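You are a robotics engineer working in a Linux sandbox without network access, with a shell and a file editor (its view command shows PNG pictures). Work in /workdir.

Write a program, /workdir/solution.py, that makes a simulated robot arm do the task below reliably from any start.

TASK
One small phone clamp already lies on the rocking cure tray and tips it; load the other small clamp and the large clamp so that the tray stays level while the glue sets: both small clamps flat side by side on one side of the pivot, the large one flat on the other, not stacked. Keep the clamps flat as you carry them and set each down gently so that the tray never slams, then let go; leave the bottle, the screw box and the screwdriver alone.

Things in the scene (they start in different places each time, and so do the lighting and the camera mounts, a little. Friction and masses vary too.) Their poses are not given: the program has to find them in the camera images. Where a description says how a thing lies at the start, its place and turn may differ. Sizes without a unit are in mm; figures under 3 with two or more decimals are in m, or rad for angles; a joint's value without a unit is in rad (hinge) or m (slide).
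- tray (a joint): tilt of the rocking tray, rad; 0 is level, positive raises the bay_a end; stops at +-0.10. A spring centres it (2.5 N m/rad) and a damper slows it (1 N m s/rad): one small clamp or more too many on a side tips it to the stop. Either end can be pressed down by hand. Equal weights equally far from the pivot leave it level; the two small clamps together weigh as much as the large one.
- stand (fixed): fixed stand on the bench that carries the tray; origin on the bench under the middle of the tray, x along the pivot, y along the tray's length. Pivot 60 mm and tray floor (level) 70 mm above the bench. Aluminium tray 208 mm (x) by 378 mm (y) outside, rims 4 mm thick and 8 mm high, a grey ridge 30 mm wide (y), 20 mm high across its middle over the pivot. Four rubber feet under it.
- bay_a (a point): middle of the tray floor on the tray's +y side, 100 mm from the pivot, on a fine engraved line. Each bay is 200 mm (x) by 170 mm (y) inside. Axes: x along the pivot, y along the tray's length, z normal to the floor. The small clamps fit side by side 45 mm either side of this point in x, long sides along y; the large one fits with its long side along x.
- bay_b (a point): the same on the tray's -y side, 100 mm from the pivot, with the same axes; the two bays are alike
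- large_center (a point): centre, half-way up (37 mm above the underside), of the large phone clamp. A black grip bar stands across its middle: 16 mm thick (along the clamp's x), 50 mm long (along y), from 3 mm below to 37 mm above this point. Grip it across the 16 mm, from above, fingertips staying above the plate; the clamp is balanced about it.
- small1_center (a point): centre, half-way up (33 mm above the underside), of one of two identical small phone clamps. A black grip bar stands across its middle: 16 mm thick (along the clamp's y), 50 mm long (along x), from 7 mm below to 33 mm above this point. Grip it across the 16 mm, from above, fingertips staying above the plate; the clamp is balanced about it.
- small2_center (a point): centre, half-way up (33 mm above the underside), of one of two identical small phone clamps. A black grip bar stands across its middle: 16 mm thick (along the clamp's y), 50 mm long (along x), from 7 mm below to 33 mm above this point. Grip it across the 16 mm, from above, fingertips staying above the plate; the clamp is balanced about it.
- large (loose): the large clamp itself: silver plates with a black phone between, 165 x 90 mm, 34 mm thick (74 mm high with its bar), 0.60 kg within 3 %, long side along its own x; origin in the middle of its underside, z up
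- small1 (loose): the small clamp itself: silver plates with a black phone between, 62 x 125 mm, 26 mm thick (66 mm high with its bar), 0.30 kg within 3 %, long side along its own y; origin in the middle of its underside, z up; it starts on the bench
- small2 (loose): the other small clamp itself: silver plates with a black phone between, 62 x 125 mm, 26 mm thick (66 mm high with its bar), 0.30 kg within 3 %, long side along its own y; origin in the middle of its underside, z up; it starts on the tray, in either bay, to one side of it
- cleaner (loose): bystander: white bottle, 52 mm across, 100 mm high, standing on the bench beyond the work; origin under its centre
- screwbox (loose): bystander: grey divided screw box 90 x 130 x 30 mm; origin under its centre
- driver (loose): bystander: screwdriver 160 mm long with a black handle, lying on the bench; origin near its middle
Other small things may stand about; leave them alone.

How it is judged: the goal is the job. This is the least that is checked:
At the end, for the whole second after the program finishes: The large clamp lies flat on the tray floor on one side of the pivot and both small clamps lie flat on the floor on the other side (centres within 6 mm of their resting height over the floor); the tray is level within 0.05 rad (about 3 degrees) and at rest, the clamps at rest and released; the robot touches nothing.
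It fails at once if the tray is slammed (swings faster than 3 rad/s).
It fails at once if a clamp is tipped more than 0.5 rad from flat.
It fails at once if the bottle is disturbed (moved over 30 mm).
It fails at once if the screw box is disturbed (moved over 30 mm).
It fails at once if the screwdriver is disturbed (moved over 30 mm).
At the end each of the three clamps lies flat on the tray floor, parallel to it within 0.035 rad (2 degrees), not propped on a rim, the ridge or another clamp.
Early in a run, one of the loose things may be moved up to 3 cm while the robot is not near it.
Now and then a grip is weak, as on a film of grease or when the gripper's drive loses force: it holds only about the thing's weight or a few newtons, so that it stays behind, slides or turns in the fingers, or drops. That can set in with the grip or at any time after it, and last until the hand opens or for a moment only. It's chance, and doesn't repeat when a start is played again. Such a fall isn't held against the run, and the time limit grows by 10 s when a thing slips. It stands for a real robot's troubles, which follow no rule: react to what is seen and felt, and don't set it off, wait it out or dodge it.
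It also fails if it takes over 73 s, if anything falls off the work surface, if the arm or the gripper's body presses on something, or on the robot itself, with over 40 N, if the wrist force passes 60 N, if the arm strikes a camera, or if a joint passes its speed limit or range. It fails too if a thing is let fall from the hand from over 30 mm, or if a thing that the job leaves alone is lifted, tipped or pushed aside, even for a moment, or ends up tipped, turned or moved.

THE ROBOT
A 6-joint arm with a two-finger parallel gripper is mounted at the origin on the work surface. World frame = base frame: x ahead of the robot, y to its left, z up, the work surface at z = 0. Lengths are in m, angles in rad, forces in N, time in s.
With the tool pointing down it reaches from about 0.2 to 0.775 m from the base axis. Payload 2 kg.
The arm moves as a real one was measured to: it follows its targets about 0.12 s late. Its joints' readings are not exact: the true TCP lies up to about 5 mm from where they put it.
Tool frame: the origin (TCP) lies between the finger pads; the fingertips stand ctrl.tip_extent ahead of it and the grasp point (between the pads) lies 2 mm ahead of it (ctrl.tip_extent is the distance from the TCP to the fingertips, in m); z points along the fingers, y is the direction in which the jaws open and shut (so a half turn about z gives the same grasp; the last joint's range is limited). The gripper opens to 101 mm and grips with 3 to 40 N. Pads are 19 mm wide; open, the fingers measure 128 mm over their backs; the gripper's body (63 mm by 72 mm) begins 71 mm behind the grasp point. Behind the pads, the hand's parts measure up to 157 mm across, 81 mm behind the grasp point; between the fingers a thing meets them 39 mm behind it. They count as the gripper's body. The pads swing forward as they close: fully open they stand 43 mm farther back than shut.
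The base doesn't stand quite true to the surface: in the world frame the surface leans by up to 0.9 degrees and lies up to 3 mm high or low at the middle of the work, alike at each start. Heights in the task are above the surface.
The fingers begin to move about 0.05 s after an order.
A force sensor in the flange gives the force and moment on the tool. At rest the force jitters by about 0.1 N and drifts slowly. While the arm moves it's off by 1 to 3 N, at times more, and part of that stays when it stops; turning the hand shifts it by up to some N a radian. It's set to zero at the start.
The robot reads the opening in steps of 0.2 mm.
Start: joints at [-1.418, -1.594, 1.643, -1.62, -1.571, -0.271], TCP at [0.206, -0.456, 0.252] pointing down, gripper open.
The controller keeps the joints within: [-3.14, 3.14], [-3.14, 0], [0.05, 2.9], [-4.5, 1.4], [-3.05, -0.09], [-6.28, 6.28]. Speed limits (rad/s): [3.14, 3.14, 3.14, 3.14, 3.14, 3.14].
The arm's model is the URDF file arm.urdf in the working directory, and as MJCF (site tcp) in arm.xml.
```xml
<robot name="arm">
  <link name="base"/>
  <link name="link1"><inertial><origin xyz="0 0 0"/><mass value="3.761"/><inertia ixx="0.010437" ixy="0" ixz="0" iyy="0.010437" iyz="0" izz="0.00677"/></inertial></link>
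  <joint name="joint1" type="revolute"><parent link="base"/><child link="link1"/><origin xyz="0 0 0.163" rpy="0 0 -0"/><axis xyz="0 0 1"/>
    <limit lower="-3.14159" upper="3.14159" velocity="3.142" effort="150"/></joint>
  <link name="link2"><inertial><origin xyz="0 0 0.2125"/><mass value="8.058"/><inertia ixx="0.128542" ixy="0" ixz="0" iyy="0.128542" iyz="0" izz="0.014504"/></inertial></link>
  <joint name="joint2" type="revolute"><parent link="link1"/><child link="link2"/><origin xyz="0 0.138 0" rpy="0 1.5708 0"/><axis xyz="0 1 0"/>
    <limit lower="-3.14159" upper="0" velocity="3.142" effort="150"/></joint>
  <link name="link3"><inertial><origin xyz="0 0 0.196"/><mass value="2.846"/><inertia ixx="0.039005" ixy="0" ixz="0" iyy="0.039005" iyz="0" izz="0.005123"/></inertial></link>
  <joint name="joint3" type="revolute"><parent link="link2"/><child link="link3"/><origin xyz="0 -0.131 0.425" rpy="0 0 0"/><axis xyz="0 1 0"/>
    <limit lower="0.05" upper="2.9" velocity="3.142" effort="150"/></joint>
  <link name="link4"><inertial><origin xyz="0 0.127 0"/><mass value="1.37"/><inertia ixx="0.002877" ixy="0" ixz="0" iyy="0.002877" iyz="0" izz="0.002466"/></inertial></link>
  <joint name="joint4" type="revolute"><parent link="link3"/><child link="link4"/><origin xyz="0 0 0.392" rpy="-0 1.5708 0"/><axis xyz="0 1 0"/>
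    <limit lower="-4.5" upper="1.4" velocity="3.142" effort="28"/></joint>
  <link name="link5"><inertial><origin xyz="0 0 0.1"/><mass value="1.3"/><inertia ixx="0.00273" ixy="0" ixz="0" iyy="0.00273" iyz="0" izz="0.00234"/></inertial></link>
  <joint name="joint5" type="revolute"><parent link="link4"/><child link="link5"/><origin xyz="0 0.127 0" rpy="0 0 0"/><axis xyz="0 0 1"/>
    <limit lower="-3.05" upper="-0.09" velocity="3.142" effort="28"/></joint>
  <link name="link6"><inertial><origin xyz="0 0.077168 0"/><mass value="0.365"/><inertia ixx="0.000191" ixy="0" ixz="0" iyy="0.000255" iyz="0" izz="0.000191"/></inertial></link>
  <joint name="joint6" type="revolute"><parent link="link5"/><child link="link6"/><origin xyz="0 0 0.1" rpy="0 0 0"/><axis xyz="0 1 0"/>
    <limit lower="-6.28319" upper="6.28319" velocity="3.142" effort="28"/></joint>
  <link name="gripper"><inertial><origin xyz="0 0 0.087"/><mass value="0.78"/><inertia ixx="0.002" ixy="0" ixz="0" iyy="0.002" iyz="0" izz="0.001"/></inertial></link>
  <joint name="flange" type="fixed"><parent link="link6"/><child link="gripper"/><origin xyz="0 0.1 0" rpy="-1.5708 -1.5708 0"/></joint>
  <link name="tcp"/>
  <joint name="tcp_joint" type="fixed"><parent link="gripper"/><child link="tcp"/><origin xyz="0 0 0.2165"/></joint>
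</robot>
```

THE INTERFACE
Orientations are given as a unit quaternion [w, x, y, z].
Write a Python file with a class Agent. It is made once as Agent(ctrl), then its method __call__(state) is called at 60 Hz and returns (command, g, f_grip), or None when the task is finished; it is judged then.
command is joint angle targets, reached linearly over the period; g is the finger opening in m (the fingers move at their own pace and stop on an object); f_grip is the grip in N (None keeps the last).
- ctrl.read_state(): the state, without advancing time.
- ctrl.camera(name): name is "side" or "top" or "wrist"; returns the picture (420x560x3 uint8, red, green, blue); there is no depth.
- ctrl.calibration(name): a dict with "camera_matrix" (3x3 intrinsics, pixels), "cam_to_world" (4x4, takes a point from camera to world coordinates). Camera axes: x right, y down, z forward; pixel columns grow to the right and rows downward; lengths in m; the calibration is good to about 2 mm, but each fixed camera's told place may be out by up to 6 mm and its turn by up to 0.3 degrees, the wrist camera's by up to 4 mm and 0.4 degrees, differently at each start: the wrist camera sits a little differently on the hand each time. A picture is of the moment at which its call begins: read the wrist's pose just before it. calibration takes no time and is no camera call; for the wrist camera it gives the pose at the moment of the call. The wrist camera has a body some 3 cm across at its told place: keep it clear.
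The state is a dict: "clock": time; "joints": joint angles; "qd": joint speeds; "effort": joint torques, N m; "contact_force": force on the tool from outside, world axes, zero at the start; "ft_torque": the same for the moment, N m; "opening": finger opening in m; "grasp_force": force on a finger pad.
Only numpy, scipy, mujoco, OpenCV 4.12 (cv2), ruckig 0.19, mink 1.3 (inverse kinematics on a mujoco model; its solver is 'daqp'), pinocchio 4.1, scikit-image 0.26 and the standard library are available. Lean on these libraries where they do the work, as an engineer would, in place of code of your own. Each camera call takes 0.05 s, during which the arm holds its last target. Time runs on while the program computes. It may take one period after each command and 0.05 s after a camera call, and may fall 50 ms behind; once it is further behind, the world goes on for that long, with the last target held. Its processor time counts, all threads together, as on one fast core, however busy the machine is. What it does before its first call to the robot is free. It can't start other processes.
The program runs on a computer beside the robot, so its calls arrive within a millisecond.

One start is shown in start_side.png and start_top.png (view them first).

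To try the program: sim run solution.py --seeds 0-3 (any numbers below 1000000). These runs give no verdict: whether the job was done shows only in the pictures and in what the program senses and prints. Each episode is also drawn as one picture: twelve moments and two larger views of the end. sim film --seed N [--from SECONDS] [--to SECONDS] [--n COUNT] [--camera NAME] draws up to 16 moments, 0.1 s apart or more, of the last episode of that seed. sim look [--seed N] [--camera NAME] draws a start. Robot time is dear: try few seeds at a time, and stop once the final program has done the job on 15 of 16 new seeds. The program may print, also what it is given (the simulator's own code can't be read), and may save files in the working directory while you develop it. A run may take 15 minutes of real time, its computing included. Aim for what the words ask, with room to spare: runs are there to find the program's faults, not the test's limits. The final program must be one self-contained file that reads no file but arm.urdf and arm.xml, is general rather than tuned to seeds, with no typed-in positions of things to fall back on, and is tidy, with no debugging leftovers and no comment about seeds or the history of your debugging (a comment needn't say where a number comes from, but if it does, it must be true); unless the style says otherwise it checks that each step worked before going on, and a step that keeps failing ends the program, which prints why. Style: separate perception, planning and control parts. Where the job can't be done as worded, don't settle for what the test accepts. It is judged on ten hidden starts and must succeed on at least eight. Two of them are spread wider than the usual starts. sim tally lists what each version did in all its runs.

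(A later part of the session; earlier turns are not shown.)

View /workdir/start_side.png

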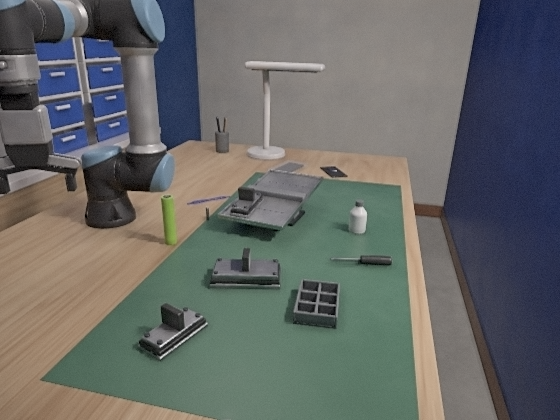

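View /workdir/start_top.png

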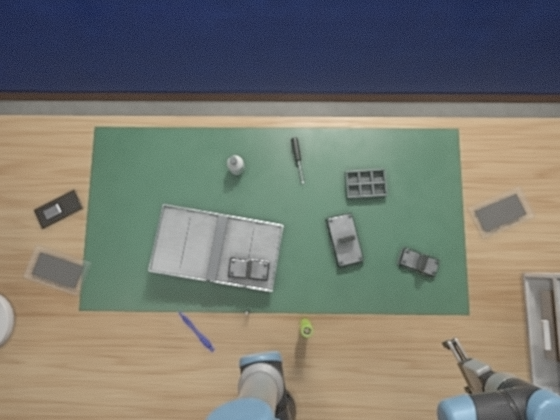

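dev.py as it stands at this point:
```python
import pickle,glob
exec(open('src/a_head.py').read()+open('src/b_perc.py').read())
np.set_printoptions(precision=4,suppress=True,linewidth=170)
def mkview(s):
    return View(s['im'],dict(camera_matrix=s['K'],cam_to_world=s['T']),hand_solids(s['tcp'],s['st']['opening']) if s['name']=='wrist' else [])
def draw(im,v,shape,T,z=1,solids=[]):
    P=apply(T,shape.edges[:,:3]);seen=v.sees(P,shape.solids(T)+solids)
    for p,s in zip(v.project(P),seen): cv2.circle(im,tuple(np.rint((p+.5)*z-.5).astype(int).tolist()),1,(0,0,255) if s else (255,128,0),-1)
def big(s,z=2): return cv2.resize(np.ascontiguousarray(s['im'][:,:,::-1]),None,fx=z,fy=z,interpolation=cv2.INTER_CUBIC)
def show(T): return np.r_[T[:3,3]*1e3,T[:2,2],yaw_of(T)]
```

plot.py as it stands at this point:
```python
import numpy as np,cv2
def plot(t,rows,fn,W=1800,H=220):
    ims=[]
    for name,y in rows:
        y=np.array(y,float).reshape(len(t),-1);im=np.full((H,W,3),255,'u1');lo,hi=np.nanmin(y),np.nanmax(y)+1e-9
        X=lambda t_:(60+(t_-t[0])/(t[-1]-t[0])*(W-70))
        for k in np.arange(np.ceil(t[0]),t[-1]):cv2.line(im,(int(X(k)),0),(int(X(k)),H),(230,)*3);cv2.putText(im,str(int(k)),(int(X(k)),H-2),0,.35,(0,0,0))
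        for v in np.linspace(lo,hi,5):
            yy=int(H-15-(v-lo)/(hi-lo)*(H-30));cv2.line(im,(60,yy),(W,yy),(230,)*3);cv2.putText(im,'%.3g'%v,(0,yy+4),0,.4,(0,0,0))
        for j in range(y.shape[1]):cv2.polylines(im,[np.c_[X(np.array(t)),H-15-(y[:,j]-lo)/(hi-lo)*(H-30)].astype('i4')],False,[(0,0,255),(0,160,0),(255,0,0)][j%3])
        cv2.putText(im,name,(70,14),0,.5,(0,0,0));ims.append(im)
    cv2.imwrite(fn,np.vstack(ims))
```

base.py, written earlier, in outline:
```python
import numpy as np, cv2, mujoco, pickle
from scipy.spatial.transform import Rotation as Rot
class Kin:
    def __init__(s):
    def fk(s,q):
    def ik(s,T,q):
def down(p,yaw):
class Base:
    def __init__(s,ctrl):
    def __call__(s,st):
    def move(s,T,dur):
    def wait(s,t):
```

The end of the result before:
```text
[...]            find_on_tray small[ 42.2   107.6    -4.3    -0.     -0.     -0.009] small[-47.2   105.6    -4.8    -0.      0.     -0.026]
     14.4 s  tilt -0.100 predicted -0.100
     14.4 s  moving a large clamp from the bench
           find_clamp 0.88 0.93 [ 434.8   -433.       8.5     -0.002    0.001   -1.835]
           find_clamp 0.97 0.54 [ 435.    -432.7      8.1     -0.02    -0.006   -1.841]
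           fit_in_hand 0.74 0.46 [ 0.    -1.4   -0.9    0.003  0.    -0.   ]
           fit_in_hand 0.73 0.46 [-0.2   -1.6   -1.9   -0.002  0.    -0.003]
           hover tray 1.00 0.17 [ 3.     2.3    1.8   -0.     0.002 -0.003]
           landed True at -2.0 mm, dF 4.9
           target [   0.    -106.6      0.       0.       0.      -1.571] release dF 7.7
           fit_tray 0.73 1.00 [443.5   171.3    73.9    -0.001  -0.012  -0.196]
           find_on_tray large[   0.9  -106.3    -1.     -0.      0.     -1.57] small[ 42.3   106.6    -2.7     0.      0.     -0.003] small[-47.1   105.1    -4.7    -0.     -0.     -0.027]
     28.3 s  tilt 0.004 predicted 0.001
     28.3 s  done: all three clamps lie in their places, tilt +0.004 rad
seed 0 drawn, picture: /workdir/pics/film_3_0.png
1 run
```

View /workdir/pics/film_3_0.png

```bash
cd /workdir; cat > viz.py <<'E'
from dev import *
from plot import plot
from base import Kin
import sys
l,sh,rec=pickle.load(open(f'd/r{sys.argv[1]}.pkl','rb'));k=Kin();ims=[]
for i,s in enumerate(sh):
    im=big(s,1);v=mkview(s)
    for n,j,T,nm in rec:
        if j==i and T is not None:
            sp={'tray':TRAY,'small':SMALL,'large':LARGE}[nm];P=apply(T,sp.edges[:,:3])
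            for p in v.project(P)[v.sees(P,sp.solids(T))]: im[int(round(p[1])),int(round(p[0]))]=(0,0,255)
    cv2.putText(im,'%d t=%.1f'%(i,s['st']['clock']),(5,410),0,.7,(0,255,255),2);ims.append(im)
if len(sys.argv)>2: ims=ims[int(sys.argv[2]):int(sys.argv[3])]
while len(ims)%4: ims.append(ims[0]*0)
cv2.imwrite('m.png',np.vstack([np.hstack(ims[i:i+4]) for i in range(0,len(ims),4)]))
t=[s['clock'] for s in l]
plot(t,[('fz',[s['contact_force'][2] for s in l]),('fxy',[s['contact_force'][:2] for s in l]),('z',[[k.fk(s['joints'])[2,3],k.fk(s['cmd'])[2,3]] for s in l]),('open',[s['opening'] for s in l]),('gf',[s['grasp_force'] for s in l])],'m2.png')
E
python3 viz.py 0.4417
```

View /workdir/m.png

View /workdir/m2.png

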